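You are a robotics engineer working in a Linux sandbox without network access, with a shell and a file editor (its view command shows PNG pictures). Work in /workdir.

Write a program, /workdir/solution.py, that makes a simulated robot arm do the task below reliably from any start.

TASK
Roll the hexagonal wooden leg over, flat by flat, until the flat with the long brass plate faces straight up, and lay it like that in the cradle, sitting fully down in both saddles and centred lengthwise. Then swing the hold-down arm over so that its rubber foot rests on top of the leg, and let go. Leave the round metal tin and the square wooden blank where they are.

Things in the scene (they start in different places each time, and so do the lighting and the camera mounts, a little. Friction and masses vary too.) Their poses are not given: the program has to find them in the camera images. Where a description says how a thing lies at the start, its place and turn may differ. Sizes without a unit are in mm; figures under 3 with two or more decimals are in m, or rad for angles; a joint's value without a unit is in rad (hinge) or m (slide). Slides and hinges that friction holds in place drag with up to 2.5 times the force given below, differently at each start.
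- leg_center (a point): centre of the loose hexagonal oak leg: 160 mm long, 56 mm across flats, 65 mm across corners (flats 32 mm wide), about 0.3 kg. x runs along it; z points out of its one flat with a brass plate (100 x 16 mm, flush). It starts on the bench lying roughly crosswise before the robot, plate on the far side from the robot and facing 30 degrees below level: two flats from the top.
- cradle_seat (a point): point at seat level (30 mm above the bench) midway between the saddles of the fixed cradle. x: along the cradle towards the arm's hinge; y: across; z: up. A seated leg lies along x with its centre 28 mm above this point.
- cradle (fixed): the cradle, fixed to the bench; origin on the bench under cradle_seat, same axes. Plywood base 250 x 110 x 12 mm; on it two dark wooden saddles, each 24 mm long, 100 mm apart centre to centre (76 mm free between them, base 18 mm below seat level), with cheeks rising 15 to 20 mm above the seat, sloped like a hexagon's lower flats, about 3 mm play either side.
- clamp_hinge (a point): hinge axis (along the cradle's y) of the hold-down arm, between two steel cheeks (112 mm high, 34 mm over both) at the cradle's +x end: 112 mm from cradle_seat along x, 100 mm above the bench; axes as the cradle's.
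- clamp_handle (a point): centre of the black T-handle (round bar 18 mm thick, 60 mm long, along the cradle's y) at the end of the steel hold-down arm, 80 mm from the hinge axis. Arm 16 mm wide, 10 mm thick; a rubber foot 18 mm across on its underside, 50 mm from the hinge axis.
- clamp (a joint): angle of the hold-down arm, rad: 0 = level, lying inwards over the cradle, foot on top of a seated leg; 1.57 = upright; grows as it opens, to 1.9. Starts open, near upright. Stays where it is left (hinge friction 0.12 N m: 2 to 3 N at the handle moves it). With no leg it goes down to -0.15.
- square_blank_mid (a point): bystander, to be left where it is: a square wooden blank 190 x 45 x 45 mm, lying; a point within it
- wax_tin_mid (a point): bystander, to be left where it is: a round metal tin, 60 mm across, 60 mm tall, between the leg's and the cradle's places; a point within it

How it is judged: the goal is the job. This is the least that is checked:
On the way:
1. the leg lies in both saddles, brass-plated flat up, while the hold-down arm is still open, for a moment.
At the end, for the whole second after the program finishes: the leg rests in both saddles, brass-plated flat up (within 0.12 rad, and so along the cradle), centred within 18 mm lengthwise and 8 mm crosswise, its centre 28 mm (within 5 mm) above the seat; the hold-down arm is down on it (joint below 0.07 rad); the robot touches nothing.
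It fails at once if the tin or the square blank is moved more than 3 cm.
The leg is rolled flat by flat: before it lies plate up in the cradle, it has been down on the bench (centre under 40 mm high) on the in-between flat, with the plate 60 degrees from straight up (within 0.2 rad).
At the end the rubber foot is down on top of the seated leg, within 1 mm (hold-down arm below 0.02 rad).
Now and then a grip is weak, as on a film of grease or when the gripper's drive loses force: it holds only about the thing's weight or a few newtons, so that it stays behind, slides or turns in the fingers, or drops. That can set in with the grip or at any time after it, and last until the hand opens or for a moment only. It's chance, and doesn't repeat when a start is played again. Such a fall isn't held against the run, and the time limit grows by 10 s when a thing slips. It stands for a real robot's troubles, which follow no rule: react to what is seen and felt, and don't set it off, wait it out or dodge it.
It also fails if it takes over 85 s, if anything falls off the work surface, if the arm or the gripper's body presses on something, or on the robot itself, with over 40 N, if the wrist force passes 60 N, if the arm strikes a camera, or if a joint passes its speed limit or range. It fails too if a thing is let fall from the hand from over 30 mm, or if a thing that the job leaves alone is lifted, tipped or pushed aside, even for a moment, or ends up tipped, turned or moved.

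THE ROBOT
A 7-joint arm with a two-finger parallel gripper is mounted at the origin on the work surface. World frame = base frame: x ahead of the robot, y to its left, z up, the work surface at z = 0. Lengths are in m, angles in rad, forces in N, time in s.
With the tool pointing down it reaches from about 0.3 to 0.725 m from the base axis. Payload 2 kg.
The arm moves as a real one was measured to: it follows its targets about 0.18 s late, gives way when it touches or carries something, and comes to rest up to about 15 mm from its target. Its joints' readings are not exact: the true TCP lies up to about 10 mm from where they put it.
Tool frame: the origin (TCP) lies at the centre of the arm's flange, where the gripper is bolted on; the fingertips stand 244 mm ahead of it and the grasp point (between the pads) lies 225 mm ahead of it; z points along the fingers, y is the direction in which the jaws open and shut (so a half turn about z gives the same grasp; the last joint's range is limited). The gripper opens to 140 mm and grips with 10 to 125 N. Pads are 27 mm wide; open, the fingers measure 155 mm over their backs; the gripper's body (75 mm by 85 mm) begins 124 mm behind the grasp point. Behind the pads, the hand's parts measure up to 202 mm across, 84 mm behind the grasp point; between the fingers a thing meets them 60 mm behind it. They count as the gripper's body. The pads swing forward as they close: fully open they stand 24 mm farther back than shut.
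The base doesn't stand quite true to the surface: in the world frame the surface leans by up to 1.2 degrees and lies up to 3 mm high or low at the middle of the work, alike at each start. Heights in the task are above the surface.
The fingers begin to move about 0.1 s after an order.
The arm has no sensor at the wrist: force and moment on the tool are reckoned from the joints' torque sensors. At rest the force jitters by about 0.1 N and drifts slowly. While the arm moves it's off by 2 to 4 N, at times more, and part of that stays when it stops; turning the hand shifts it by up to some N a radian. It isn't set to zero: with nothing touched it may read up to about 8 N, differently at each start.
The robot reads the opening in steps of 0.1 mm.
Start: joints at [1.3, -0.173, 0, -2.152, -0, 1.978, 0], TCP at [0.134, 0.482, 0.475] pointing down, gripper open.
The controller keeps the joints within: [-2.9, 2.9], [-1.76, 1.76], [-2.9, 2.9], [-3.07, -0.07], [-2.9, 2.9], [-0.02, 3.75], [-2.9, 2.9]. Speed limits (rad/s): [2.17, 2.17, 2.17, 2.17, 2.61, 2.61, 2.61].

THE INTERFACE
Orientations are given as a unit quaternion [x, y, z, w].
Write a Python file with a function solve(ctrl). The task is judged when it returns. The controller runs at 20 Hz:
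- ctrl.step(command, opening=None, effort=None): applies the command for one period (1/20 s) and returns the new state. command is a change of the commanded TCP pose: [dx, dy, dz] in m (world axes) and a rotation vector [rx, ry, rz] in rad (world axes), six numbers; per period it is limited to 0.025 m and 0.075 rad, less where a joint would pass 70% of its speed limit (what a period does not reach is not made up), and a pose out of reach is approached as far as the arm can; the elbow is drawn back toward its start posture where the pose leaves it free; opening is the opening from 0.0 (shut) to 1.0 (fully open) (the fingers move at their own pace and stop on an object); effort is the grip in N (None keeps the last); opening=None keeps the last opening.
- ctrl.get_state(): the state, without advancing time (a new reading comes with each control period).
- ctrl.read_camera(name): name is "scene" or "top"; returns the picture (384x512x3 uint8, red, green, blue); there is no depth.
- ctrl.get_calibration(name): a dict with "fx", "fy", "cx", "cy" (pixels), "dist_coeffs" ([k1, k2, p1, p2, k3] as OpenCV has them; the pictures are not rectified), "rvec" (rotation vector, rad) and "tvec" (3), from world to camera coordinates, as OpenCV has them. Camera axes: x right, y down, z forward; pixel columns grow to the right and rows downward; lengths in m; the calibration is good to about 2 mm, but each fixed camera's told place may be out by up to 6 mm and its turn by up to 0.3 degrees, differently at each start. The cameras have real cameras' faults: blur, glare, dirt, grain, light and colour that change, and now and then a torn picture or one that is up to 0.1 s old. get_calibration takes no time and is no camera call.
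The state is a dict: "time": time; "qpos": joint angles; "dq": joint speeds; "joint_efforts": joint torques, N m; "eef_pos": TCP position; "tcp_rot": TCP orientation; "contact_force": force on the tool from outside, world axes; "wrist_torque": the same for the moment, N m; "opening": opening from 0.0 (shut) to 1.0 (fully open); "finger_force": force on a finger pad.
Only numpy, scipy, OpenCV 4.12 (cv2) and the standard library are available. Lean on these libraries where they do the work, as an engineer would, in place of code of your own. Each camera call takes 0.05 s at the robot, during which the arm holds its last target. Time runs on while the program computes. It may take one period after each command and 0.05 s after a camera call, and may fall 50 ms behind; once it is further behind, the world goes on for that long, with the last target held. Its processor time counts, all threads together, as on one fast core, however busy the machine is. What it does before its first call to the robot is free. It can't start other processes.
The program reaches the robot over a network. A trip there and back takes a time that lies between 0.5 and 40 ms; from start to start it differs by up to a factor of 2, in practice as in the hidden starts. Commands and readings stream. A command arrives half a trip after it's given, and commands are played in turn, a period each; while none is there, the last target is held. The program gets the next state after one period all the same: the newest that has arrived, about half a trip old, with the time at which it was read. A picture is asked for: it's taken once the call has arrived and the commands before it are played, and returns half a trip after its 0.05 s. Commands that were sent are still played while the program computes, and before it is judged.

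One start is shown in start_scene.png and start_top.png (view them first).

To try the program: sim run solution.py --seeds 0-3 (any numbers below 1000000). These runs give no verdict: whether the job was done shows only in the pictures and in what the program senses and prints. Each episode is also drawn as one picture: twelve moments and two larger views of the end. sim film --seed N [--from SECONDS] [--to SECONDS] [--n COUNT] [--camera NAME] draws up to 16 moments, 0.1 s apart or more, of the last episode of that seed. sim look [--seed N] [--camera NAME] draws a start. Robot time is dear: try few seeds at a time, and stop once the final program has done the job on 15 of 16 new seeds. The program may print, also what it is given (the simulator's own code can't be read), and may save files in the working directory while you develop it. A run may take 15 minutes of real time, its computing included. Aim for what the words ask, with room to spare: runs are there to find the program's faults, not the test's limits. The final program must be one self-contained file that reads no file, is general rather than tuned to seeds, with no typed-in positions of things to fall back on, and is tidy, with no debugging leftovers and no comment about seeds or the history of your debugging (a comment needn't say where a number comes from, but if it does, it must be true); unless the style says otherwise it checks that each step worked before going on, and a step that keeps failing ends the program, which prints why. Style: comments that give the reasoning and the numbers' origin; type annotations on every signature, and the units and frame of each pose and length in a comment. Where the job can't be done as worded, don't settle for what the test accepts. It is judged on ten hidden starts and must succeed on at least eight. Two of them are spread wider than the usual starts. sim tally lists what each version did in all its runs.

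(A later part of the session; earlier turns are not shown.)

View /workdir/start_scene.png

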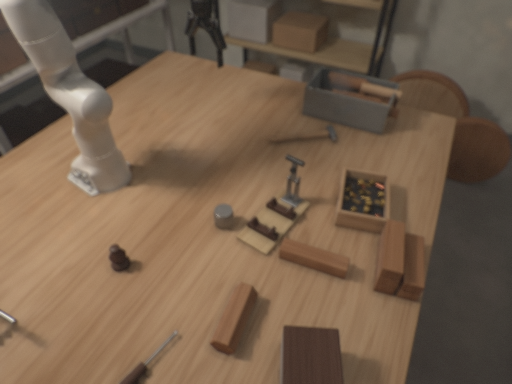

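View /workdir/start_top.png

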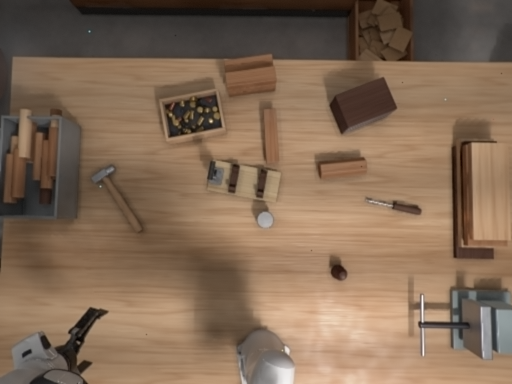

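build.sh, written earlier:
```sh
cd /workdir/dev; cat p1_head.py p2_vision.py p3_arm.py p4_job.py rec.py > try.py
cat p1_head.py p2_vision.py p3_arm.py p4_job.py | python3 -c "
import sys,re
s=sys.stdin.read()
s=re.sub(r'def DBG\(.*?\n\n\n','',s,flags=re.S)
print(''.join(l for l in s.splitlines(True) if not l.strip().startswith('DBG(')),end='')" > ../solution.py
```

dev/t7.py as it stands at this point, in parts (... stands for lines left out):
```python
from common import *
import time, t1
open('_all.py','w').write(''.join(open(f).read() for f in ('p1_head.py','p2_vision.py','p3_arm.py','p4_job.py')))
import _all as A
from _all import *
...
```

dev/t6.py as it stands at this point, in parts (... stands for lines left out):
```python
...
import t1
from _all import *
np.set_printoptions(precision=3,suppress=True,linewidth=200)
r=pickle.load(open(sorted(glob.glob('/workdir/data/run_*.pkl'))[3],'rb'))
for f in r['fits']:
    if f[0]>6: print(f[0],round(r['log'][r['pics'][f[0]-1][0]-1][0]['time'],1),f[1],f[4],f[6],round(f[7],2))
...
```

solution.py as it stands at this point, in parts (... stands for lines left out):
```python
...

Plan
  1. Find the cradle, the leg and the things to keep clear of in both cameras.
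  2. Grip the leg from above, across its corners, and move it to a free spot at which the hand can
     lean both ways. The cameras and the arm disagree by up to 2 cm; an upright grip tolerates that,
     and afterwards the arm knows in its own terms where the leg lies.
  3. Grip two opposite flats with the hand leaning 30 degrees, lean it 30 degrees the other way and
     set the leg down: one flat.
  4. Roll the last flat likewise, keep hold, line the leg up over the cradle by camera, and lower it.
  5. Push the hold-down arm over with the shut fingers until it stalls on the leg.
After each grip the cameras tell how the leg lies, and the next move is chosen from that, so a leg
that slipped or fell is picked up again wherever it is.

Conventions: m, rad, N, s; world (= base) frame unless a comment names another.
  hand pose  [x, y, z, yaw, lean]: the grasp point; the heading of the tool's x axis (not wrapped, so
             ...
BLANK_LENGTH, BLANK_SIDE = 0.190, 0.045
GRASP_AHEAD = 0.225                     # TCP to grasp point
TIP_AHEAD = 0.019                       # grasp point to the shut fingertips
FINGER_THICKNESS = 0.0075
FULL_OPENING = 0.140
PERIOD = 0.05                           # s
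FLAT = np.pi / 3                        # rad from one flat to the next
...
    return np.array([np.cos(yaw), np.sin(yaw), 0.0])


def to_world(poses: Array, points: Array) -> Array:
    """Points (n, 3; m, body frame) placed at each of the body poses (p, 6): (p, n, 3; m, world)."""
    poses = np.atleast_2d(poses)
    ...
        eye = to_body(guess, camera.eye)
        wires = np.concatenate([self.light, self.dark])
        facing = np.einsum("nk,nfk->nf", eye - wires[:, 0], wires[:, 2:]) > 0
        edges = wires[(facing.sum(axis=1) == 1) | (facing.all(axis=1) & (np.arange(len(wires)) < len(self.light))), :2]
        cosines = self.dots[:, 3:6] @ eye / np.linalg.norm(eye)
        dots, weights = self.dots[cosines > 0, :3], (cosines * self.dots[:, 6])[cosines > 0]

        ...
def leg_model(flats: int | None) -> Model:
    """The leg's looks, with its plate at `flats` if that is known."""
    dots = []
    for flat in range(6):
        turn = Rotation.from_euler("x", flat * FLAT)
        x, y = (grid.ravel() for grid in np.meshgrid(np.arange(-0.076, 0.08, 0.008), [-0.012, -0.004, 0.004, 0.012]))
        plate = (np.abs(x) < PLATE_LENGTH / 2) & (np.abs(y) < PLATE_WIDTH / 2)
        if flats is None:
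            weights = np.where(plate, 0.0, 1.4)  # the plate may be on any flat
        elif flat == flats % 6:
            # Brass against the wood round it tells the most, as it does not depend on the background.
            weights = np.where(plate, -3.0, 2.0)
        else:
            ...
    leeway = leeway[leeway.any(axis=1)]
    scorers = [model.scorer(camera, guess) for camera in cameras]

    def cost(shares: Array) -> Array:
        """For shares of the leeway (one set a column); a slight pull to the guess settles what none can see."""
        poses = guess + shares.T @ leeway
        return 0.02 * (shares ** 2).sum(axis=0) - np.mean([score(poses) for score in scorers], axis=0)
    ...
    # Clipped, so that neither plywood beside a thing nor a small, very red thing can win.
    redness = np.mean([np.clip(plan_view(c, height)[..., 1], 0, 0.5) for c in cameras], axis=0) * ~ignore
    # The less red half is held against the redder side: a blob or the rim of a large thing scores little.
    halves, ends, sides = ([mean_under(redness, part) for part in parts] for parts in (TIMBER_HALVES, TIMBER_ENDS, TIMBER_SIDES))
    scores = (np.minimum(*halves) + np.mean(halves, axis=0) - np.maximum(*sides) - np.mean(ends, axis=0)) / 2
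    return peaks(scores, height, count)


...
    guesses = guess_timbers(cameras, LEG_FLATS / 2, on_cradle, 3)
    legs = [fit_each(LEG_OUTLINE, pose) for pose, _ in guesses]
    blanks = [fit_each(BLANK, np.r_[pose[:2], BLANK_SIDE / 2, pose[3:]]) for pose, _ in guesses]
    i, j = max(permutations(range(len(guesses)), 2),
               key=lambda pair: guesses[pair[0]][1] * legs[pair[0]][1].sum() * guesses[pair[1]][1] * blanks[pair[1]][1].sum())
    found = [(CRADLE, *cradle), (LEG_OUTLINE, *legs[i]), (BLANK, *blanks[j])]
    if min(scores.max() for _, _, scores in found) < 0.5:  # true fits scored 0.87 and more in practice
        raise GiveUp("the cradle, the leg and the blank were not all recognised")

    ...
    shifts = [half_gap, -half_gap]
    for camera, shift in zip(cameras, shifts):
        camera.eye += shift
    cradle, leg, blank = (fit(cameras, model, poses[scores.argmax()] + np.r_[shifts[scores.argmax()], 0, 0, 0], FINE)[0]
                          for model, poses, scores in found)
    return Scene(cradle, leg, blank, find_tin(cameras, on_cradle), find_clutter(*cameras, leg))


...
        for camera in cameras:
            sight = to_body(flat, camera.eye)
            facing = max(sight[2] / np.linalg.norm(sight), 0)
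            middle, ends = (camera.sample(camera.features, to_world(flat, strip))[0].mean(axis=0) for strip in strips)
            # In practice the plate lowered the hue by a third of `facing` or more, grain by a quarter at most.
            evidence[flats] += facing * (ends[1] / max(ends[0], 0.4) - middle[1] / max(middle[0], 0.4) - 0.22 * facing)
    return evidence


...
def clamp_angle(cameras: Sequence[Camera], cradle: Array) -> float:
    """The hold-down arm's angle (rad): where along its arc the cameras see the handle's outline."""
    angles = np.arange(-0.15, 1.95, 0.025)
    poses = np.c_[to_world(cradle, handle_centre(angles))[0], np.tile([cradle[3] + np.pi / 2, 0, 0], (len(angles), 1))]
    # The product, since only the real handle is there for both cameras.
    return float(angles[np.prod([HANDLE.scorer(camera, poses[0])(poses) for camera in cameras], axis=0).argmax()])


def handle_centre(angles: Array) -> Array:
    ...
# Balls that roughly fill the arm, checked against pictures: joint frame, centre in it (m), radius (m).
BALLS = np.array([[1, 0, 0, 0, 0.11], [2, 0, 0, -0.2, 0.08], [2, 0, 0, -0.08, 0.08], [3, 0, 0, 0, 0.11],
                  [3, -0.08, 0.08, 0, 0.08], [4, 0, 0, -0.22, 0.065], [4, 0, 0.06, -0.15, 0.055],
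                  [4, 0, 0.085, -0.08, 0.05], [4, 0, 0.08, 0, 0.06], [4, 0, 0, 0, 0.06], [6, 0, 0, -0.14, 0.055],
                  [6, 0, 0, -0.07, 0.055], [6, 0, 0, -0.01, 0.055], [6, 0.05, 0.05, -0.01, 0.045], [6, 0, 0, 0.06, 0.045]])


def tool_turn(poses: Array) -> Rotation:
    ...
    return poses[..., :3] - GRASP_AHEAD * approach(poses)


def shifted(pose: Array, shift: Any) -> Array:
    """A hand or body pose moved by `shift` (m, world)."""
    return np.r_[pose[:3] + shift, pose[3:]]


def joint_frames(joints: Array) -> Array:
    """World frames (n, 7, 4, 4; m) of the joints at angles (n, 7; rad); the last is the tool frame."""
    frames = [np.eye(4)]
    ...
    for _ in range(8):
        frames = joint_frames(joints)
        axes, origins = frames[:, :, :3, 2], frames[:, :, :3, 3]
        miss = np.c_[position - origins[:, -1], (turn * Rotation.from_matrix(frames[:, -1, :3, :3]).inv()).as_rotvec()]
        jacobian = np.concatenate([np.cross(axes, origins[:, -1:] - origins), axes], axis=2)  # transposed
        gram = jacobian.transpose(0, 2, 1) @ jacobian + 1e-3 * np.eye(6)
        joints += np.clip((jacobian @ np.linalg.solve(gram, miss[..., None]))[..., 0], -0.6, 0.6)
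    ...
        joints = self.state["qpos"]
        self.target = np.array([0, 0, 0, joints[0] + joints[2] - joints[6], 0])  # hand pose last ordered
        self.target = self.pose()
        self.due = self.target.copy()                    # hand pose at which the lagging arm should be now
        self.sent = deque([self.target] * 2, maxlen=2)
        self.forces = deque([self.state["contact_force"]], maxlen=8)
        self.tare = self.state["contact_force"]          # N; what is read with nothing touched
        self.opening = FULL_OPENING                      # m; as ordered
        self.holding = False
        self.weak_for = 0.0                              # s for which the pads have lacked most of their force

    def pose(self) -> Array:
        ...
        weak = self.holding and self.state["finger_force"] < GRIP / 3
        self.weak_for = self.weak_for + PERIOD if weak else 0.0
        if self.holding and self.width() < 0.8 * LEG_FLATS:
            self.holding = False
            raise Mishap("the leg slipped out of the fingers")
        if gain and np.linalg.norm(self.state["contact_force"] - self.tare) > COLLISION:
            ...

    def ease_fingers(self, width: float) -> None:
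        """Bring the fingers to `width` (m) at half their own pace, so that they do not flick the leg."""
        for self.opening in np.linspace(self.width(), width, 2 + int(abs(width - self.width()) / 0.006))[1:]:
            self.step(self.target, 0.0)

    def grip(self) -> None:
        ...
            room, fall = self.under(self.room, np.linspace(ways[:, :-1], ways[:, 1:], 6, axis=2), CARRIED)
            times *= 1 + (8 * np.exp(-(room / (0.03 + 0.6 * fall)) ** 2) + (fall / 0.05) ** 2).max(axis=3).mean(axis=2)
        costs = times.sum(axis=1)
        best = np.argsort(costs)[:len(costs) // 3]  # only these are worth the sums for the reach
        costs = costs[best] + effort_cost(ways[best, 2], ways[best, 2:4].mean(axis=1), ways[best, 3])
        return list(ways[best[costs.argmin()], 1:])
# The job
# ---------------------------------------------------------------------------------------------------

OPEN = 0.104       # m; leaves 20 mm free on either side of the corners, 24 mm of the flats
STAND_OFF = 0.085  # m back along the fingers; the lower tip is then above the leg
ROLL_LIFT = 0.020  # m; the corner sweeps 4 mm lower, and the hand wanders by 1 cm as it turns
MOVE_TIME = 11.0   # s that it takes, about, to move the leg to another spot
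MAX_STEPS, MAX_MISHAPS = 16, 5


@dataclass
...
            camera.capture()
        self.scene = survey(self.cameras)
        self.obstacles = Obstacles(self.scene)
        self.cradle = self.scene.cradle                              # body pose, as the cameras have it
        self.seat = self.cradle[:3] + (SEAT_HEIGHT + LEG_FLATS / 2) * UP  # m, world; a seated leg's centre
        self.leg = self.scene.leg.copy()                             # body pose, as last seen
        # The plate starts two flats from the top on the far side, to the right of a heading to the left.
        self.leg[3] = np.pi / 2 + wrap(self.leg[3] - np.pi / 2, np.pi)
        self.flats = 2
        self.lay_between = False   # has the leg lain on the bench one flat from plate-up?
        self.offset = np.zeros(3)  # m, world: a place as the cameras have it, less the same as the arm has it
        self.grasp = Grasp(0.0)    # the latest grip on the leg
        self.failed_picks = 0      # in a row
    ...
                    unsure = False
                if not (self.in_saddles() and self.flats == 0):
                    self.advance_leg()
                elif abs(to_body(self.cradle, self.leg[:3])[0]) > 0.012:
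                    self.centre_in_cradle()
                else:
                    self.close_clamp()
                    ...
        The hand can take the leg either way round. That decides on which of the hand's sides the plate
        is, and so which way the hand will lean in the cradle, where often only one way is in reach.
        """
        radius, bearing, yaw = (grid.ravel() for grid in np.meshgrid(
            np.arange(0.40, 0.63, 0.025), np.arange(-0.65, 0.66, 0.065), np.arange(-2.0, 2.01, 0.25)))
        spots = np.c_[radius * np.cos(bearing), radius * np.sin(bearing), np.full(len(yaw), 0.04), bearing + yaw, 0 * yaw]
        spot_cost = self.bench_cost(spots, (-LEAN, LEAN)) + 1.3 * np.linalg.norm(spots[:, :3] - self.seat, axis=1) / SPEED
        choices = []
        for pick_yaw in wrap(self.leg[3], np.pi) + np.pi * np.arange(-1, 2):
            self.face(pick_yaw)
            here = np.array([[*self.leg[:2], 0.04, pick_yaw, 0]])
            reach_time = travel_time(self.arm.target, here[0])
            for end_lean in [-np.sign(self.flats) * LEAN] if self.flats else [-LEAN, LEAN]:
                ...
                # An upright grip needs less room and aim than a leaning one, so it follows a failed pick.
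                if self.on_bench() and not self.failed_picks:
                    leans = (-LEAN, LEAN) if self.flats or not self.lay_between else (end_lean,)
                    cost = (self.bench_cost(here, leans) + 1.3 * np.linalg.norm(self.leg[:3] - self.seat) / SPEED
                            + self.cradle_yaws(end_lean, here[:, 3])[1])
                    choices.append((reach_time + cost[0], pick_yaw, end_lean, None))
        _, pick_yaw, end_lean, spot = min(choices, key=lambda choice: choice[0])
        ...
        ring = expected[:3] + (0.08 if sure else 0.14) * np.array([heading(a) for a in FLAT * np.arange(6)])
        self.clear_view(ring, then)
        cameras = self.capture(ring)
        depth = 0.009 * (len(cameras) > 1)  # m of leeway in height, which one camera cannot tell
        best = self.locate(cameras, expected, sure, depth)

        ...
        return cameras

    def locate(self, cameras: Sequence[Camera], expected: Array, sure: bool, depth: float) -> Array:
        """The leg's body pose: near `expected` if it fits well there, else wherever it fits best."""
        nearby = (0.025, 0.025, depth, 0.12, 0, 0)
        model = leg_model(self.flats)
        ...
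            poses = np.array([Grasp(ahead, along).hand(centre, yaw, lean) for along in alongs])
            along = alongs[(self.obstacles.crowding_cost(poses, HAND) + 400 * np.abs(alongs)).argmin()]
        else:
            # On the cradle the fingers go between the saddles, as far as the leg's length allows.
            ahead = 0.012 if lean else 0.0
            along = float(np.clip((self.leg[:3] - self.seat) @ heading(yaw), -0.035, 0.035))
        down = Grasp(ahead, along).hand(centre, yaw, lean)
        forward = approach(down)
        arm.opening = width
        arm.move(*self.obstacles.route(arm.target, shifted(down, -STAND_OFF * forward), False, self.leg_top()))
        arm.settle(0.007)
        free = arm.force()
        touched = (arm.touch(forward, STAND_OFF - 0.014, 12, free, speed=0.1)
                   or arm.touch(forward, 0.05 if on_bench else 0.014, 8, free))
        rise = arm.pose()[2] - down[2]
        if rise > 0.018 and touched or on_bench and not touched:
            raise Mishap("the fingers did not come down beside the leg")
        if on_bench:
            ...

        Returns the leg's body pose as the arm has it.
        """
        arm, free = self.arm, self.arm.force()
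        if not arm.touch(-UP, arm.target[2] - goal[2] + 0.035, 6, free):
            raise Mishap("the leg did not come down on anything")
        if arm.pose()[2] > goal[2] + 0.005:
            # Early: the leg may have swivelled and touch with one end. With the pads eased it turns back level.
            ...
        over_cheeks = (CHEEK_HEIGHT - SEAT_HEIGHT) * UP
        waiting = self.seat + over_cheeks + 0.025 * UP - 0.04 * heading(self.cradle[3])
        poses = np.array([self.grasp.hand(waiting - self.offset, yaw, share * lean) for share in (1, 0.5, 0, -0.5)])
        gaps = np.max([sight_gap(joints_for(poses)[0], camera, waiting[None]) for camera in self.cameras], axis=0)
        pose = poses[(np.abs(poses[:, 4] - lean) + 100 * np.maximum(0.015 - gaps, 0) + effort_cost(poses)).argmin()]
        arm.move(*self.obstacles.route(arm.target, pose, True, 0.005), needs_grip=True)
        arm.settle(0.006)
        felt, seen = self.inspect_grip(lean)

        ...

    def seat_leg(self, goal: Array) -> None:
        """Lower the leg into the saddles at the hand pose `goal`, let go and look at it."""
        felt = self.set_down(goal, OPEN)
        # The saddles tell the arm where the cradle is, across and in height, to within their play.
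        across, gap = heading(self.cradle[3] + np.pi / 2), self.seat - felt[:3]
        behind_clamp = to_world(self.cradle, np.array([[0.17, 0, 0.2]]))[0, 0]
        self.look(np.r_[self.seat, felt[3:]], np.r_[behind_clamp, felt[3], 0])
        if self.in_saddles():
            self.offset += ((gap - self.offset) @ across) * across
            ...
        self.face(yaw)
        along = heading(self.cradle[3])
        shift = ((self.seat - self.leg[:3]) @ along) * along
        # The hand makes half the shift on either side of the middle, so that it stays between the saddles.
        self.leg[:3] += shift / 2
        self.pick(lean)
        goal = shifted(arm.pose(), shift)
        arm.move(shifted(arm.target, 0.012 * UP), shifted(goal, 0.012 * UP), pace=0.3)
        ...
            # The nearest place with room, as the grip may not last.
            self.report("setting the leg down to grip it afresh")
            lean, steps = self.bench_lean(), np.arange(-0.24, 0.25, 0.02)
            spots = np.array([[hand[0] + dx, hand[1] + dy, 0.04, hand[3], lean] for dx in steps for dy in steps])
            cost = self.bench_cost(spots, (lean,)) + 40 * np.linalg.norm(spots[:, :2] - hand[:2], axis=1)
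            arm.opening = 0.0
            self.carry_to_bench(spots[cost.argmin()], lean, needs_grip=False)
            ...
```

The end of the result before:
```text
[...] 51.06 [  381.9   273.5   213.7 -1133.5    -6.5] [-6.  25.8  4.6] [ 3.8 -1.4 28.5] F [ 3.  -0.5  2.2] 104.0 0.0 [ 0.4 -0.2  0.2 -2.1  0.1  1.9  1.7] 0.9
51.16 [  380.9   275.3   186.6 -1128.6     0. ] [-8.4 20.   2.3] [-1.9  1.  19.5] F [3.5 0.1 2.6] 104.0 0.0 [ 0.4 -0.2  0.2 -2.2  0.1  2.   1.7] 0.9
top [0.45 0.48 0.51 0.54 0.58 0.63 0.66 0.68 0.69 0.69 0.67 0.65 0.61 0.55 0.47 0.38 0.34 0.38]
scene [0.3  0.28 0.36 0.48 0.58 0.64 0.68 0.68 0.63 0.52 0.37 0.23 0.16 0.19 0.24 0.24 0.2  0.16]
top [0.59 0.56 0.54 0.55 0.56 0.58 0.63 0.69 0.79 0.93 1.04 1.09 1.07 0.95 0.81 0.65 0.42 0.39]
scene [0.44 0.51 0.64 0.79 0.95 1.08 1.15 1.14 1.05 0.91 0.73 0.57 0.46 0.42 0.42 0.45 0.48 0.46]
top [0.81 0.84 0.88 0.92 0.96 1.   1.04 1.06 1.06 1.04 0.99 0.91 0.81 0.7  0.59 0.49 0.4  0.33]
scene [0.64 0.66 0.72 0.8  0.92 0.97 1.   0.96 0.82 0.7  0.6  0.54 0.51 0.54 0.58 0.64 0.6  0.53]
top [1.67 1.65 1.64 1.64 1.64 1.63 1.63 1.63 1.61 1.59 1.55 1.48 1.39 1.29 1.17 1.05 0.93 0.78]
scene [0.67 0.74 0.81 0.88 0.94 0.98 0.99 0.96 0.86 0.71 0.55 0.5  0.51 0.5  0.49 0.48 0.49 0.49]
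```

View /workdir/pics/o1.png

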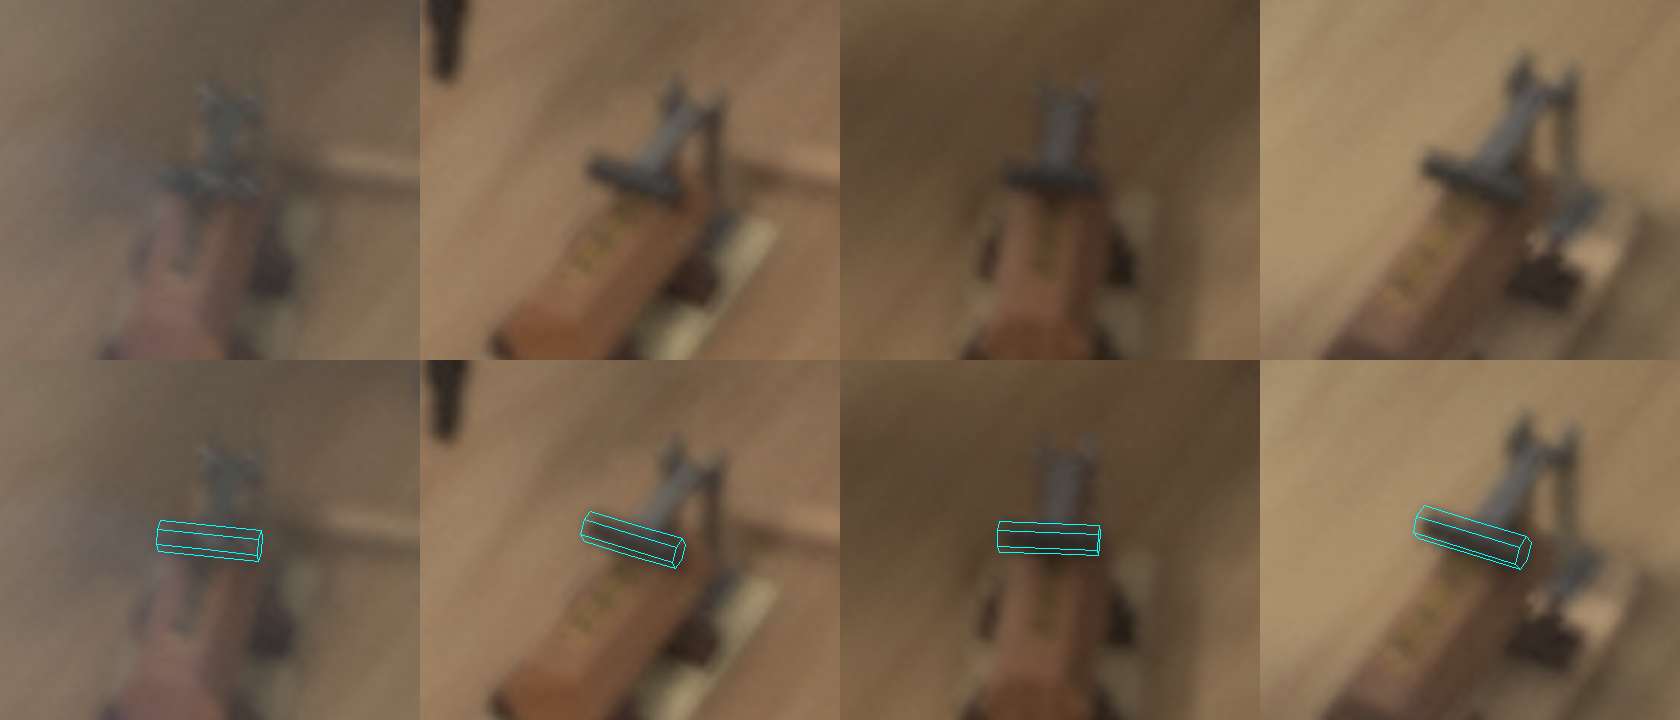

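```bash
cd /workdir/dev; python3 - <<'EOF'
def sub(fn,pairs):
    s=open(fn).read()
    for a,b in pairs:
        assert s.count(a)==1,(fn,a,s.count(a))
        s=s.replace(a,b)
    open(fn,'w').write(s)
s=open('p1_head.py').read()
old=s[s.index("  2. Grip the leg from above"):s.index("  3. Grip two")]
sub('p1_head.py',[(old,'''  2. If the hand has no room or reach to lean both ways where the leg lies, take the leg from above,
     across its corners, to a spot where it has.
'''),
("""After each grip the cameras tell how the leg lies, and the next move is chosen from that, so a leg
that slipped or fell is picked up again wherever it is.
""","""Each time the leg has been let go the cameras tell how it lies, and the next move is chosen from that,
so a leg that slipped or fell is picked up again wherever it is. The stated errors of cameras and arm
add up to about 2 cm; so heights are found by touch, and the offset between the two is learnt on the way.
"""),
("FINGER_THICKNESS = 0.0075\n","FINGER_THICKNESS = 0.0075               # half of 155 mm over the backs less the opening\n"),
])
sub('p2_vision.py',[
("def cost(shares: Array) -> Array:\n        \"\"\"For shares of the leeway (one set a column); a slight pull to the guess settles what none can see.\"\"\"",
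 "def cost(shares: Array) -> Array:\n        \"\"\"Of shares of the leeway, one set a column; a slight pull to the guess settles what is not seen.\"\"\""),
("""        edges = wires[(facing.sum(axis=1) == 1) | (facing.all(axis=1) & (np.arange(len(wires)) < len(self.light))), :2]
""","""        is_light = np.arange(len(wires)) < len(self.light)
        edges = wires[(facing.sum(axis=1) == 1) | (facing.all(axis=1) & is_light), :2]
"""),
("""    dots = []
    for flat in range(6):
        turn = Rotation.from_euler("x", flat * FLAT)
        x, y = (grid.ravel() for grid in np.meshgrid(np.arange(-0.076, 0.08, 0.008), [-0.012, -0.004, 0.004, 0.012]))
        plate = (np.abs(x) < PLATE_LENGTH / 2) & (np.abs(y) < PLATE_WIDTH / 2)
""","""    x, y = (grid.ravel() for grid in np.meshgrid(np.arange(-0.076, 0.08, 0.008), [-0.012, -0.004, 0.004, 0.012]))
    plate = (np.abs(x) < PLATE_LENGTH / 2) & (np.abs(y) < PLATE_WIDTH / 2)
    dots = []
    for flat in range(6):
        turn = Rotation.from_euler("x", flat * FLAT)
"""),
("""    halves, ends, sides = ([mean_under(redness, part) for part in parts] for parts in (TIMBER_HALVES, TIMBER_ENDS, TIMBER_SIDES))
""","""    halves, ends, sides = ([mean_under(redness, part) for part in parts]
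                           for parts in (TIMBER_HALVES, TIMBER_ENDS, TIMBER_SIDES))
"""),
("""    i, j = max(permutations(range(len(guesses)), 2),
               key=lambda pair: guesses[pair[0]][1] * legs[pair[0]][1].sum() * guesses[pair[1]][1] * blanks[pair[1]][1].sum())
""","""    as_leg, as_blank = ([rough * scores.sum() for (_, rough), (_, scores) in zip(guesses, fits)]
                        for fits in (legs, blanks))
    i, j = max(permutations(range(len(guesses)), 2), key=lambda pair: as_leg[pair[0]] * as_blank[pair[1]])
"""),
("# true fits scored 0.87 and more in practice","# true fits scored 0.8 and more in practice"),
("""    cradle, leg, blank = (fit(cameras, model, poses[scores.argmax()] + np.r_[shifts[scores.argmax()], 0, 0, 0], FINE)[0]
                          for model, poses, scores in found)
""","""    cradle, leg, blank = (fit(cameras, model, shifted(poses[scores.argmax()], shifts[scores.argmax()]), FINE)[0]
                          for model, poses, scores in found)
"""),
("""            middle, ends = (camera.sample(camera.features, to_world(flat, strip))[0].mean(axis=0) for strip in strips)
            # In practice the plate lowered the hue by a third of `facing` or more, grain by a quarter at most.
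            evidence[flats] += facing * (ends[1] / max(ends[0], 0.4) - middle[1] / max(middle[0], 0.4) - 0.22 * facing)
""","""            colours = [camera.sample(camera.features, to_world(flat, strip))[0].mean(axis=0) for strip in strips]
            middle, ends = (redness / max(brightness, 0.4) for brightness, redness, _ in colours)
            # Brass is less red than oak. The threshold shrinks with `facing`, as a slanted plate blurs into the wood.
            evidence[flats] += facing * (ends - middle - 0.22 * facing)
"""),
("""    poses = np.c_[to_world(cradle, handle_centre(angles))[0], np.tile([cradle[3] + np.pi / 2, 0, 0], (len(angles), 1))]
    # The product, since only the real handle is there for both cameras.
    return float(angles[np.prod([HANDLE.scorer(camera, poses[0])(poses) for camera in cameras], axis=0).argmax()])
""","""    centres = to_world(cradle, handle_centre(angles))[0]
    poses = np.c_[centres, np.tile([cradle[3] + np.pi / 2, 0, 0], (len(angles), 1))]
    # The product, since only the real handle is there for both cameras.
    scores = np.prod([HANDLE.scorer(camera, poses[0])(poses) for camera in cameras], axis=0)
    return float(angles[scores.argmax()])
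"""),
])
sh='''def shifted(pose: Array, shift: Any) -> Array:
    """A hand or body pose moved by `shift` (m, world)."""
    return np.r_[pose[:3] + shift, pose[3:]]


'''
sub('p3_arm.py',[(sh,''),
("""[6, 0, 0, -0.14, 0.055],
                  [6, 0, 0, -0.07, 0.055], [6, 0, 0, -0.01, 0.055], [6, 0.05, 0.05, -0.01, 0.045], [6, 0, 0, 0.06, 0.045]])""",
"""[6, 0, 0, -0.14, 0.055],
                  [6, 0, 0, -0.07, 0.055], [6, 0, 0, -0.01, 0.055], [6, 0.05, 0.05, -0.01, 0.045],
                  [6, 0, 0, 0.06, 0.045]])"""),
("""        miss = np.c_[position - origins[:, -1], (turn * Rotation.from_matrix(frames[:, -1, :3, :3]).inv()).as_rotvec()]
""","""        reached = Rotation.from_matrix(frames[:, -1, :3, :3])
        miss = np.c_[position - origins[:, -1], (turn * reached.inv()).as_rotvec()]
"""),
("""        for self.opening in np.linspace(self.width(), width, 2 + int(abs(width - self.width()) / 0.006))[1:]:
            self.step(self.target, 0.0)""","""        for opening in np.linspace(self.width(), width, 2 + int(abs(width - self.width()) / 0.006))[1:]:
            self.opening = opening
            self.step(self.target, 0.0)"""),
("        self.due = self.target.copy()                    # hand pose at which the lagging arm should be now\n        self.sent = deque([self.target] * 2, maxlen=2)\n        self.forces = deque([self.state[\"contact_force\"]], maxlen=8)\n",
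 "        self.due = self.target.copy()                    # hand pose at which the lagging arm should be now\n        self.sent = deque([self.target] * 2, maxlen=2)   # hand poses ordered but not yet begun\n        self.forces = deque([self.state[\"contact_force\"]], maxlen=8)  # N, world; the latest readings\n"),
("        self.holding = False\n        self.weak_for = 0.0    ","        self.holding = False                             # is the leg in the hand?\n        self.weak_for = 0.0    "),
])
sub('p1_head.py',[('def to_world(',sh+'def to_world(')])
sub('p4_job.py',[
("""            # On the cradle the fingers go between the saddles, as far as the leg's length allows.
            ahead = 0.012 if lean else 0.0
            along = float(np.clip((self.leg[:3] - self.seat) @ heading(yaw), -0.035, 0.035))
""","""            # On the cradle the fingers go between the saddles, as far as the leg's length allows. A leaning
            # hand has come to centre the leg, and makes half of that shift on either side of the middle.
            ahead, share = (0.012, 0.5) if lean else (0.0, 1.0)
            along = float(np.clip(share * (self.leg[:3] - self.seat) @ heading(yaw), -0.035, 0.035))
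"""),
("""        # The hand makes half the shift on either side of the middle, so that it stays between the saddles.
        self.leg[:3] += shift / 2
""",""),
])
EOF
sh build.sh; awk 'length>118{print FILENAME": "FNR": "length}' ../solution.py; python3 -m pyflakes ../solution.py 2>&1 | head; python3 - <<'EOF'
import pickle,glob,numpy as np
sv=[];lk=[]
for f in sorted(glob.glob('/workdir/data/old/run_*')+glob.glob('/workdir/data/run_*'))[-12:]:
    r=pickle.load(open(f,'rb')); seen=set()
    o=[]
    for x in r['fits']:
        if x[0]>6 and x[0] not in seen: seen.add(x[0]); o.append(round(x[7],2))
    print(o)
EOF
sed -n '/^class Job/,/def leg_top/p' ../solution.py | head -5
```

```bash
cd /workdir; sed -n '/^# Keeping clear/,$p' solution.py | cat -n | awk 'length>124' ; wc -l solution.py
```

```text
../solution.py: 750: 120
../solution.py: 799: 120
../solution.py: 810: 119
../solution.py: 928: 121
../solution.py: 938: 127
../solution.py: 948: 122
../solution.py: 949: 122
../solution.py: 993: 130
../solution.py: 1024: 123
../solution.py: 1052: 127
../solution.py: 1130: 124
../solution.py: 1305: 133
../solution.py: 1306: 130
[np.float64(2.44), np.float64(2.09), np.float64(2.41), np.float64(2.21)]
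[np.float64(2.04), np.float64(1.91), np.float64(2.1), np.float64(2.7), np.float64(2.29)]
[np.float64(1.95), np.float64(2.05), np.float64(2.02), np.float64(2.32), np.float64(2.18)]
[np.float64(1.88), np.float64(1.85), np.float64(2.12), np.float64(2.35), np.float64(2.1)]
[np.float64(0.86), np.float64(2.09), np.float64(2.06), np.float64(2.31), np.float64(2.11)]
[np.float64(1.89), np.float64(2.08), np.float64(1.75), np.float64(2.19), np.float64(2.34), np.float64(2.05)]
[np.float64(2.04), np.float64(1.93), np.float64(1.27), np.float64(2.11), np.float64(2.14), np.float64(2.67), np.float64(2.27)]
[np.float64(1.89), np.float64(2.09), np.float64(2.09), np.float64(1.52), np.float64(1.34), np.float64(2.03), np.float64(2.28), np.float64(2.08)]
[np.float64(2.97), np.float64(2.99), np.float64(3.18), np.float64(2.51), np.float64(2.96), np.float64(2.41)]
[np.float64(2.18), np.float64(1.95), np.float64(2.1), np.float64(2.28), np.float64(2.44), np.float64(2.21)]
[np.float64(2.75), np.float64(2.05), np.float64(2.57), np.float64(2.54), np.float64(2.92), np.float64(2.5)]
[np.float64(2.2), np.float64(2.05), np.float64(2.49), np.float64(2.61), np.float64(2.67), np.float64(2.42)]
class Job:
    """What is known of the scene, and the steps that change it."""

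    def __init__(self, ctrl: Any) -> None:
        self.arm = Arm(ctrl)
```

```text
    28	        self.heights = np.zeros(PLAN.shape[:2])       # m; things widened by the 20 mm that cameras and arm may disagree
    77	        # Each of the three stretches is 25 mm over everything, for the height's error, the sag and the rounded corners.
    88	            times *= 1 + (8 * np.exp(-(room / (0.03 + 0.6 * fall)) ** 2) + (fall / 0.05) ** 2).max(axis=3).mean(axis=2)
   206	        cost = effort_cost(options, leaning(options, lean, STAND_OFF)) + np.abs(yaws[:, None] - options[:, 3]) / YAW_RATE
   211	        crowding = np.max([self.obstacles.crowding_cost(leaning(spots, lean), LOADED_HAND) for lean in leans], axis=0)
   216	        return crowding + effort_cost(*(leaning(kinds, lean, back) for lean in leans for back in (0, STAND_OFF)))[kind.ravel()]
   226	        spots = np.c_[radius * np.cos(bearing), radius * np.sin(bearing), np.full(len(yaw), 0.04), bearing + yaw, 0 * yaw]
   227	        spot_cost = self.bench_cost(spots, (-LEAN, LEAN)) + 1.3 * np.linalg.norm(spots[:, :3] - self.seat, axis=1) / SPEED
   271	                          for r in (0.33, 0.40, 0.47, 0.54) for swing in np.linspace(-1.2, 1.2, 13) for lean in (-LEAN, 0, LEAN)])
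   302	        self.report(f"the leg is seen ({x:.0f}, {y:.0f}, {z:.0f}) mm from its seat, {abs(self.flats)} flats from plate-up")
   330	        best, score = max(fits, key=lambda each: each[1] - (self.over_cradle(each[0]) and each[0][2] < self.cradle[2] + 0.036))
   408	        self.arm.move(*self.obstacles.route(self.arm.target, shifted(goal, 0.022 * UP), True, 0.005), needs_grip=needs_grip)
   583	        options = [(wrap(self.cradle[3], np.pi) + turn, lean) for turn in (-np.pi, 0, np.pi) for lean in np.linspace(-LEAN, LEAN, 5)]
   584	        first, last = np.stack([hand_poses(np.array([behind[0] + 0.05 * UP, on_top[-1]]), *option) for option in options], axis=1)
1332 solution.py
```

```bash
cd /workdir/dev; python3 - <<'EOF'
def sub(fn,pairs):
    s=open(fn).read()
    for a,b in pairs:
        assert s.count(a)==1,(fn,a,s.count(a))
        s=s.replace(a,b)
    open(fn,'w').write(s)
sub('p4_job.py',[
("# m; things widened by the 20 mm that cameras and arm may disagree","# m; things widened by 20 mm, for cameras and arm to disagree"),
("        # Each of the three stretches is 25 mm over everything, for the height's error, the sag and the rounded corners.",
 "        # Each stretch is 25 mm over everything, for the height's error, the sag and the rounded corners."),
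("""            times *= 1 + (8 * np.exp(-(room / (0.03 + 0.6 * fall)) ** 2) + (fall / 0.05) ** 2).max(axis=3).mean(axis=2)
""","""            danger = 8 * np.exp(-(room / (0.03 + 0.6 * fall)) ** 2) + (fall / 0.05) ** 2
            times *= 1 + danger.max(axis=3).mean(axis=2)
"""),
("  # only these are worth the sums for the reach","  # the reach is slow to work out, so only for these"),
("""        cost = effort_cost(options, leaning(options, lean, STAND_OFF)) + np.abs(yaws[:, None] - options[:, 3]) / YAW_RATE
""","""        cost = (effort_cost(options, leaning(options, lean, STAND_OFF))
                + np.abs(yaws[:, None] - options[:, 3]) / YAW_RATE)
"""),
("""        crowding = np.max([self.obstacles.crowding_cost(leaning(spots, lean), LOADED_HAND) for lean in leans], axis=0)
""","""        crowding = [self.obstacles.crowding_cost(leaning(spots, lean), LOADED_HAND) for lean in leans]
"""),
("""        return crowding + effort_cost(*(leaning(kinds, lean, back) for lean in leans for back in (0, STAND_OFF)))[kind.ravel()]
""","""        effort = effort_cost(*(leaning(kinds, lean, back) for lean in leans for back in (0, STAND_OFF)))
        return np.max(crowding, axis=0) + effort[kind.ravel()]

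    def carry_cost(self, spots: Array) -> Array:
        \"\"\"Time (s) to carry the leg from hand poses (n, 5) to the cradle, with a share for detours.\"\"\"
        return 1.3 * np.linalg.norm(spots[:, :3] - self.seat, axis=1) / SPEED
"""),
("""        radius, bearing, yaw = (grid.ravel() for grid in np.meshgrid(
""","""        # Spots all over the easy part of the reach: range (m), bearing and yaw from it (rad).
        radius, bearing, yaw = (grid.ravel() for grid in np.meshgrid(
"""),
("""        spots = np.c_[radius * np.cos(bearing), radius * np.sin(bearing), np.full(len(yaw), 0.04), bearing + yaw, 0 * yaw]
        spot_cost = self.bench_cost(spots, (-LEAN, LEAN)) + 1.3 * np.linalg.norm(spots[:, :3] - self.seat, axis=1) / SPEED
""","""        spots = np.c_[radius * np.cos(bearing), radius * np.sin(bearing), np.full(len(yaw), GRIP_HEIGHT),
                      bearing + yaw, np.zeros(len(yaw))]
        spot_cost = self.bench_cost(spots, (-LEAN, LEAN)) + self.carry_cost(spots)
"""),
("[[*self.leg[:2], 0.04, pick_yaw, 0]]","[[*self.leg[:2], GRIP_HEIGHT, pick_yaw, 0]]"),
("""                    cost = (self.bench_cost(here, leans) + 1.3 * np.linalg.norm(self.leg[:3] - self.seat) / SPEED
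""","""                    cost = (self.bench_cost(here, leans) + self.carry_cost(here)
"""),
("""            spots = np.array([[hand[0] + dx, hand[1] + dy, 0.04, hand[3], lean] for dx in steps for dy in steps])
""","""            spots = np.array([[hand[0] + dx, hand[1] + dy, GRIP_HEIGHT, hand[3], lean]
                              for dx in steps for dy in steps])
"""),
("""OPEN = 0.104       # m; leaves 20 mm free on either side of the corners, 24 mm of the flats
STAND_OFF = 0.085  # m back along the fingers; the lower tip is then above the leg
ROLL_LIFT = 0.020  # m; the corner sweeps 4 mm lower, and the hand wanders by 1 cm as it turns
MOVE_TIME = 11.0   # s that it takes, about, to move the leg to another spot
""","""OPEN = 0.104         # m; leaves 20 mm free on either side of the corners, 24 mm of the flats
STAND_OFF = 0.085    # m back along the fingers; the lower tip is then above the leg
GRIP_HEIGHT = 0.040  # m; about where the grasp point is, above the bench, on a lying leg
ROLL_LIFT = 0.020    # m; the corner sweeps 4 mm lower, and the hand wanders by 1 cm as it turns
MOVE_TIME = 11.0     # s that it takes, about, to move the leg to another spot
"""),
("""                          for r in (0.33, 0.40, 0.47, 0.54) for swing in np.linspace(-1.2, 1.2, 13) for lean in (-LEAN, 0, LEAN)])
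""","""                          for r in (0.33, 0.40, 0.47, 0.54) for swing in np.linspace(-1.2, 1.2, 13)
                          for lean in (-LEAN, 0, LEAN)])
"""),
("""        self.report(f"the leg is seen ({x:.0f}, {y:.0f}, {z:.0f}) mm from its seat, {abs(self.flats)} flats from plate-up")
""","""        self.report(f"the leg lies ({x:.0f}, {y:.0f}, {z:.0f}) mm off its seat, plate {60 * abs(self.flats)}° from up")
""".replace("°"," deg")),
("""        best, score = max(fits, key=lambda each: each[1] - (self.over_cradle(each[0]) and each[0][2] < self.cradle[2] + 0.036))
""","""        sunk = [self.over_cradle(pose) and pose[2] < self.cradle[2] + 0.036 for pose, _ in fits]
        best, score = fits[np.argmax(np.array([score for _, score in fits]) - sunk)]
"""),
("""        self.arm.move(*self.obstacles.route(self.arm.target, shifted(goal, 0.022 * UP), True, 0.005), needs_grip=needs_grip)
""","""        way = self.obstacles.route(self.arm.target, shifted(goal, 0.022 * UP), True, 0.005)
        self.arm.move(*way, needs_grip=needs_grip)
"""),
("""        options = [(wrap(self.cradle[3], np.pi) + turn, lean) for turn in (-np.pi, 0, np.pi) for lean in np.linspace(-LEAN, LEAN, 5)]
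        first, last = np.stack([hand_poses(np.array([behind[0] + 0.05 * UP, on_top[-1]]), *option) for option in options], axis=1)
""","""        options = [(wrap(self.cradle[3], np.pi) + turn, lean)
                   for turn in (-np.pi, 0, np.pi) for lean in np.linspace(-LEAN, LEAN, 5)]
        ends = np.array([behind[0] + 0.05 * UP, on_top[-1]])
        first, last = np.stack([hand_poses(ends, *option) for option in options], axis=1)
"""),
("""        self.cradle = self.scene.cradle                              # body pose, as the cameras have it
        self.seat = self.cradle[:3] + (SEAT_HEIGHT + LEG_FLATS / 2) * UP  # m, world; a seated leg's centre
        self.leg = self.scene.leg.copy()                             # body pose, as last seen
""","""        self.cradle = self.scene.cradle                                   # body pose, as the cameras have it
        self.seat = self.cradle[:3] + (SEAT_HEIGHT + LEG_FLATS / 2) * UP  # m, world; a seated leg's centre
        self.leg = self.scene.leg.copy()                                  # body pose, as last seen
"""),
("""                elif abs(to_body(self.cradle, self.leg[:3])[0]) > 0.012:
""","""                elif abs(to_body(self.cradle, self.leg[:3])[0]) > 0.010:  # 18 mm allowed, less the cameras' error
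"""),
('''"""The leg's body pose: near `expected` if it fits well there, else wherever it fits best."""''',
'''"""The leg's body pose: near the body pose `expected` if it fits well there, else wherever it fits best.

        `sure` is as for look(), and `depth` is the leeway (m) in height.
        """'''),
("# m of leeway in height, which one camera cannot tell","# m; one camera cannot tell the height"),
("""        gaps = np.max([sight_gap(joints_for(poses)[0], camera, waiting[None]) for camera in self.cameras], axis=0)
        pose = poses[(np.abs(poses[:, 4] - lean) + 100 * np.maximum(0.015 - gaps, 0) + effort_cost(poses)).argmin()]
        arm.move(*self.obstacles.route(arm.target, pose, True, 0.005), needs_grip=True)
""","""        gaps = np.max([sight_gap(joints_for(poses)[0], camera, waiting[None]) for camera in self.cameras], axis=0)
        cost = np.abs(poses[:, 4] - lean) + 100 * np.maximum(0.015 - gaps, 0) + effort_cost(poses)
        arm.move(*self.obstacles.route(arm.target, poses[cost.argmin()], True, 0.005), needs_grip=True)
"""),
("""        self.offset = np.zeros(3)""","""        self.offset = np.zeros(3)"""),
("""        felt = self.set_down(goal, OPEN)
        # The saddles tell""","""        felt = self.set_down(goal, OPEN)
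        # The saddles tell"""),
("""        behind_clamp = to_world(self.cradle, np.array([[0.17, 0, 0.2]]))[0, 0]
""","""        behind_clamp = to_world(self.cradle, np.array([[0.17, 0, 0.2]]))[0, 0]  # where the hand is wanted next
"""),
("""        arm, free = self.arm, self.arm.force()
        if not arm.touch(-UP, arm.target[2] - goal[2] + 0.035, 6, free):""","""        arm, free = self.arm, self.arm.force()
        # 6 N is just over the reading's error while the arm moves.
        if not arm.touch(-UP, arm.target[2] - goal[2] + 0.035, 6, free):"""),
("""        touched = (arm.touch(forward, STAND_OFF - 0.014, 12, free, speed=0.1)
""","""        # Briskly for most of the way, then slowly until the bench is felt.
        touched = (arm.touch(forward, STAND_OFF - 0.014, 12, free, speed=0.1)
"""),
("        if rise > 0.018 and touched or on_bench and not touched:","        if (touched and rise > 0.018) or (on_bench and not touched):"),
])
EOF
sh build.sh; awk 'length>120{print FILENAME": "FNR": "length}' ../solution.py; python3 - <<'EOF'
import ast,re
src=open('/workdir/solution.py').read(); t=ast.parse(src)
for n in ast.walk(t):
    if isinstance(n,ast.FunctionDef):
        if n.returns is None or any(a.annotation is None and a.arg!='self' for a in n.args.args+([n.args.vararg] if n.args.vararg else [])): print('anno',n.name)
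        if not ast.get_docstring(n) and n.name!='__init__': print('doc',n.name)
        if len(re.findall(r'\b'+n.name+r'\b',src))<2: print('unused fn',n.name)
        st={x.id for x in ast.walk(n) if isinstance(x,ast.Name) and isinstance(x.ctx,ast.Store)}; ld={x.id for x in ast.walk(n) if isinstance(x,ast.Name) and isinstance(x.ctx,ast.Load)}
        if (st|{a.arg for a in n.args.args})-ld-{'_','self'}: print('unused var',n.name,(st|{a.arg for a in n.args.args})-ld)
for n in t.body:
    names=[x.id for x in ast.walk(n) if isinstance(x,ast.Name) and isinstance(x.ctx,ast.Store)] if isinstance(n,ast.Assign) else [a.asname or a.name for a in n.names] if isinstance(n,(ast.Import,ast.ImportFrom)) else []
    for x in names:
        if len(re.findall(r'\b'+x+r'\b',src))<2: print('unused',x)
print(re.findall(r'DBG|seed',src))
EOF
python3 t1.py | cut -c1-170
```

View /workdir/pics/o2.png

```text
../solution.py: 1035: 122
unused annotations
[]
0 [ 0.648 -0.259  0.004  1.651] [0.626 0.173 0.027 1.507] [ 0.739 -0.011  0.021  0.182] [0.46 0.04] [-0.004  0.001] [0.204 0.133 0.057] 0.81
1 [ 0.61   0.147 -0.001  1.507] [ 0.611 -0.195  0.026  2.084] [ 0.706 -0.014  0.021  0.135] [ 0.43  -0.005] [ 0.003 -0.005] [0.391 0.295 0.078] 0.91
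2 [ 0.469 -0.295  0.007  1.254] [0.492 0.196 0.027 0.973] [0.69  0.047 0.022 0.292] [0.48 0.02] [-0.003  0.001] [0.266 0.237 0.137] 0.83
3 [ 0.48   0.177 -0.001  1.326] [ 0.601 -0.3    0.029  1.853] [0.669 0.02  0.022 3.112] [ 0.51  -0.005] [-0.001  0.   ] [0.238 0.229 0.137] 0.89
4 [ 0.666 -0.113 -0.     1.34 ] [0.555 0.122 0.028 0.812] [0.742 0.1   0.022 3.063] [0.46 0.01] [-0.     0.002] [0.255 0.222 0.089] 0.77
5 [0.517 0.102 0.    1.253] [ 0.576 -0.205  0.028  1.407] [0.711 0.024 0.022 0.088] [ 0.385 -0.07 ] [-0.    -0.001] [0.255 0.212 0.089] 0.79
6 [ 0.65   0.191 -0.002  1.8  ] [ 0.431 -0.168  0.032  1.255] [ 0.7   -0.007  0.022  2.908] [0.49  0.045] [-0.001  0.001] [0.263 0.22  0.094] 0.82
7 [ 0.537  0.14  -0.     1.391] [ 0.477 -0.123  0.03   2.225] [ 0.7   -0.01   0.018  0.245] [0.405 0.02 ] [0.002 0.002] [0.19  0.17  0.064] 0.85
8 [ 0.545 -0.22   0.002  1.471] [0.508 0.225 0.025 2.082] [ 0.654 -0.009  0.022  2.756] [0.455 0.03 ] [ 0.004 -0.001] [0.21  0.168 0.132] 0.77
9 [0.653 0.232 0.001 1.865] [ 0.596 -0.227  0.029  1.52 ] [0.651 0.007 0.021 2.954] [0.46  0.035] [-0.006  0.001] [0.145 0.106 0.098] 0.79
10 [ 0.436  0.264 -0.003  1.232] [ 0.57  -0.234  0.031  1.665] [0.666 0.003 0.022 2.787] [0.475 0.04 ] [ 0.002 -0.002] [0.193 0.177 0.074] 0.84
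11 [ 0.521 -0.186  0.004  1.809] [0.588 0.17  0.027 1.269] [0.7   0.    0.022 0.264] [0.46 0.04] [0.002 0.002] [0.361 0.27  0.08 ] 0.74
12 [ 0.579  0.235 -0.003  1.296] [ 0.636 -0.16   0.03   1.46 ] [ 0.708  0.053  0.022 -0.04 ] [0.48 0.03] [ 0.002 -0.004] [0.328 0.278 0.063] 0.75
13 [ 0.568  0.2   -0.001  1.219] [ 0.534 -0.112  0.029  1.647] [ 0.691 -0.     0.02   0.119] [0.495 0.03 ] [-0.003 -0.001] [0.29  0.228 0.104] 0.76
14 [ 0.646 -0.204  0.005  1.457] [0.534 0.107 0.028 1.166] [ 0.679  0.017  0.022 -0.031] [ 0.45  -0.015] [ 0.001 -0.002] [0.388 0.275 0.109] 0.86
15 [ 0.625  0.244 -0.001  1.724] [ 0.602 -0.245  0.029  1.999] [ 0.677 -0.017  0.022  0.192] [0.51  0.025] [-0.001  0.001] [0.294 0.285 0.07 ] 0.85
16 [ 0.455  0.311 -0.001  1.813] [ 0.444 -0.123  0.029  1.44 ] [0.653 0.016 0.022 0.105] [0.455 0.025] [0.004 0.003] [0.391 0.371 0.127] 0.78
17 [ 0.533 -0.152  0.005  1.662] [0.504 0.145 0.027 1.513] [0.705 0.017 0.022 0.212] [0.41  0.015] [ 0.004 -0.003] [0.218 0.175 0.089] 0.79
18 [0.436 0.1   0.    1.618] [ 0.647 -0.261  0.028  0.85 ] [0.706 0.011 0.02  0.005] [ 0.635 -0.09 ] [ 0.002 -0.001] [0.376 0.35  0.116] 0.87
19 [ 0.436  0.307 -0.001  1.602] [ 0.42  -0.18   0.029  0.734] [ 0.711  0.017  0.02  -0.087] [0.515 0.035] [-0.005 -0.001] [0.259 0.259 0.095] 0.76
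20 [ 0.431  0.31  -0.003  1.908] [ 0.525 -0.198  0.033  1.79 ] [ 0.699 -0.002  0.022  2.916] [0.495 0.04 ] [0.003 0.   ] [0.348 0.34  0.078] 0.78
21 [ 0.641 -0.224  0.002  1.297] [0.632 0.232 0.026 1.082] [0.711 0.032 0.02  0.027] [ 0.48 -0.01] [-0.004 -0.001] [0.278 0.192 0.057] 0.8
22 [ 0.469  0.125 -0.     7.843] [ 0.6   -0.178  0.028  2.122] [ 0.691 -0.003  0.019  2.996] [ 0.5   -0.035] [-0.001  0.002] [0.403 0.315 0.073] 0.77
23 [ 0.535 -0.273  0.005  1.369] [0.648 0.262 0.024 1.435] [0.679 0.049 0.022 0.078] [0.49  0.045] [-0.002  0.003] [0.349 0.325 0.134] 0.77
```

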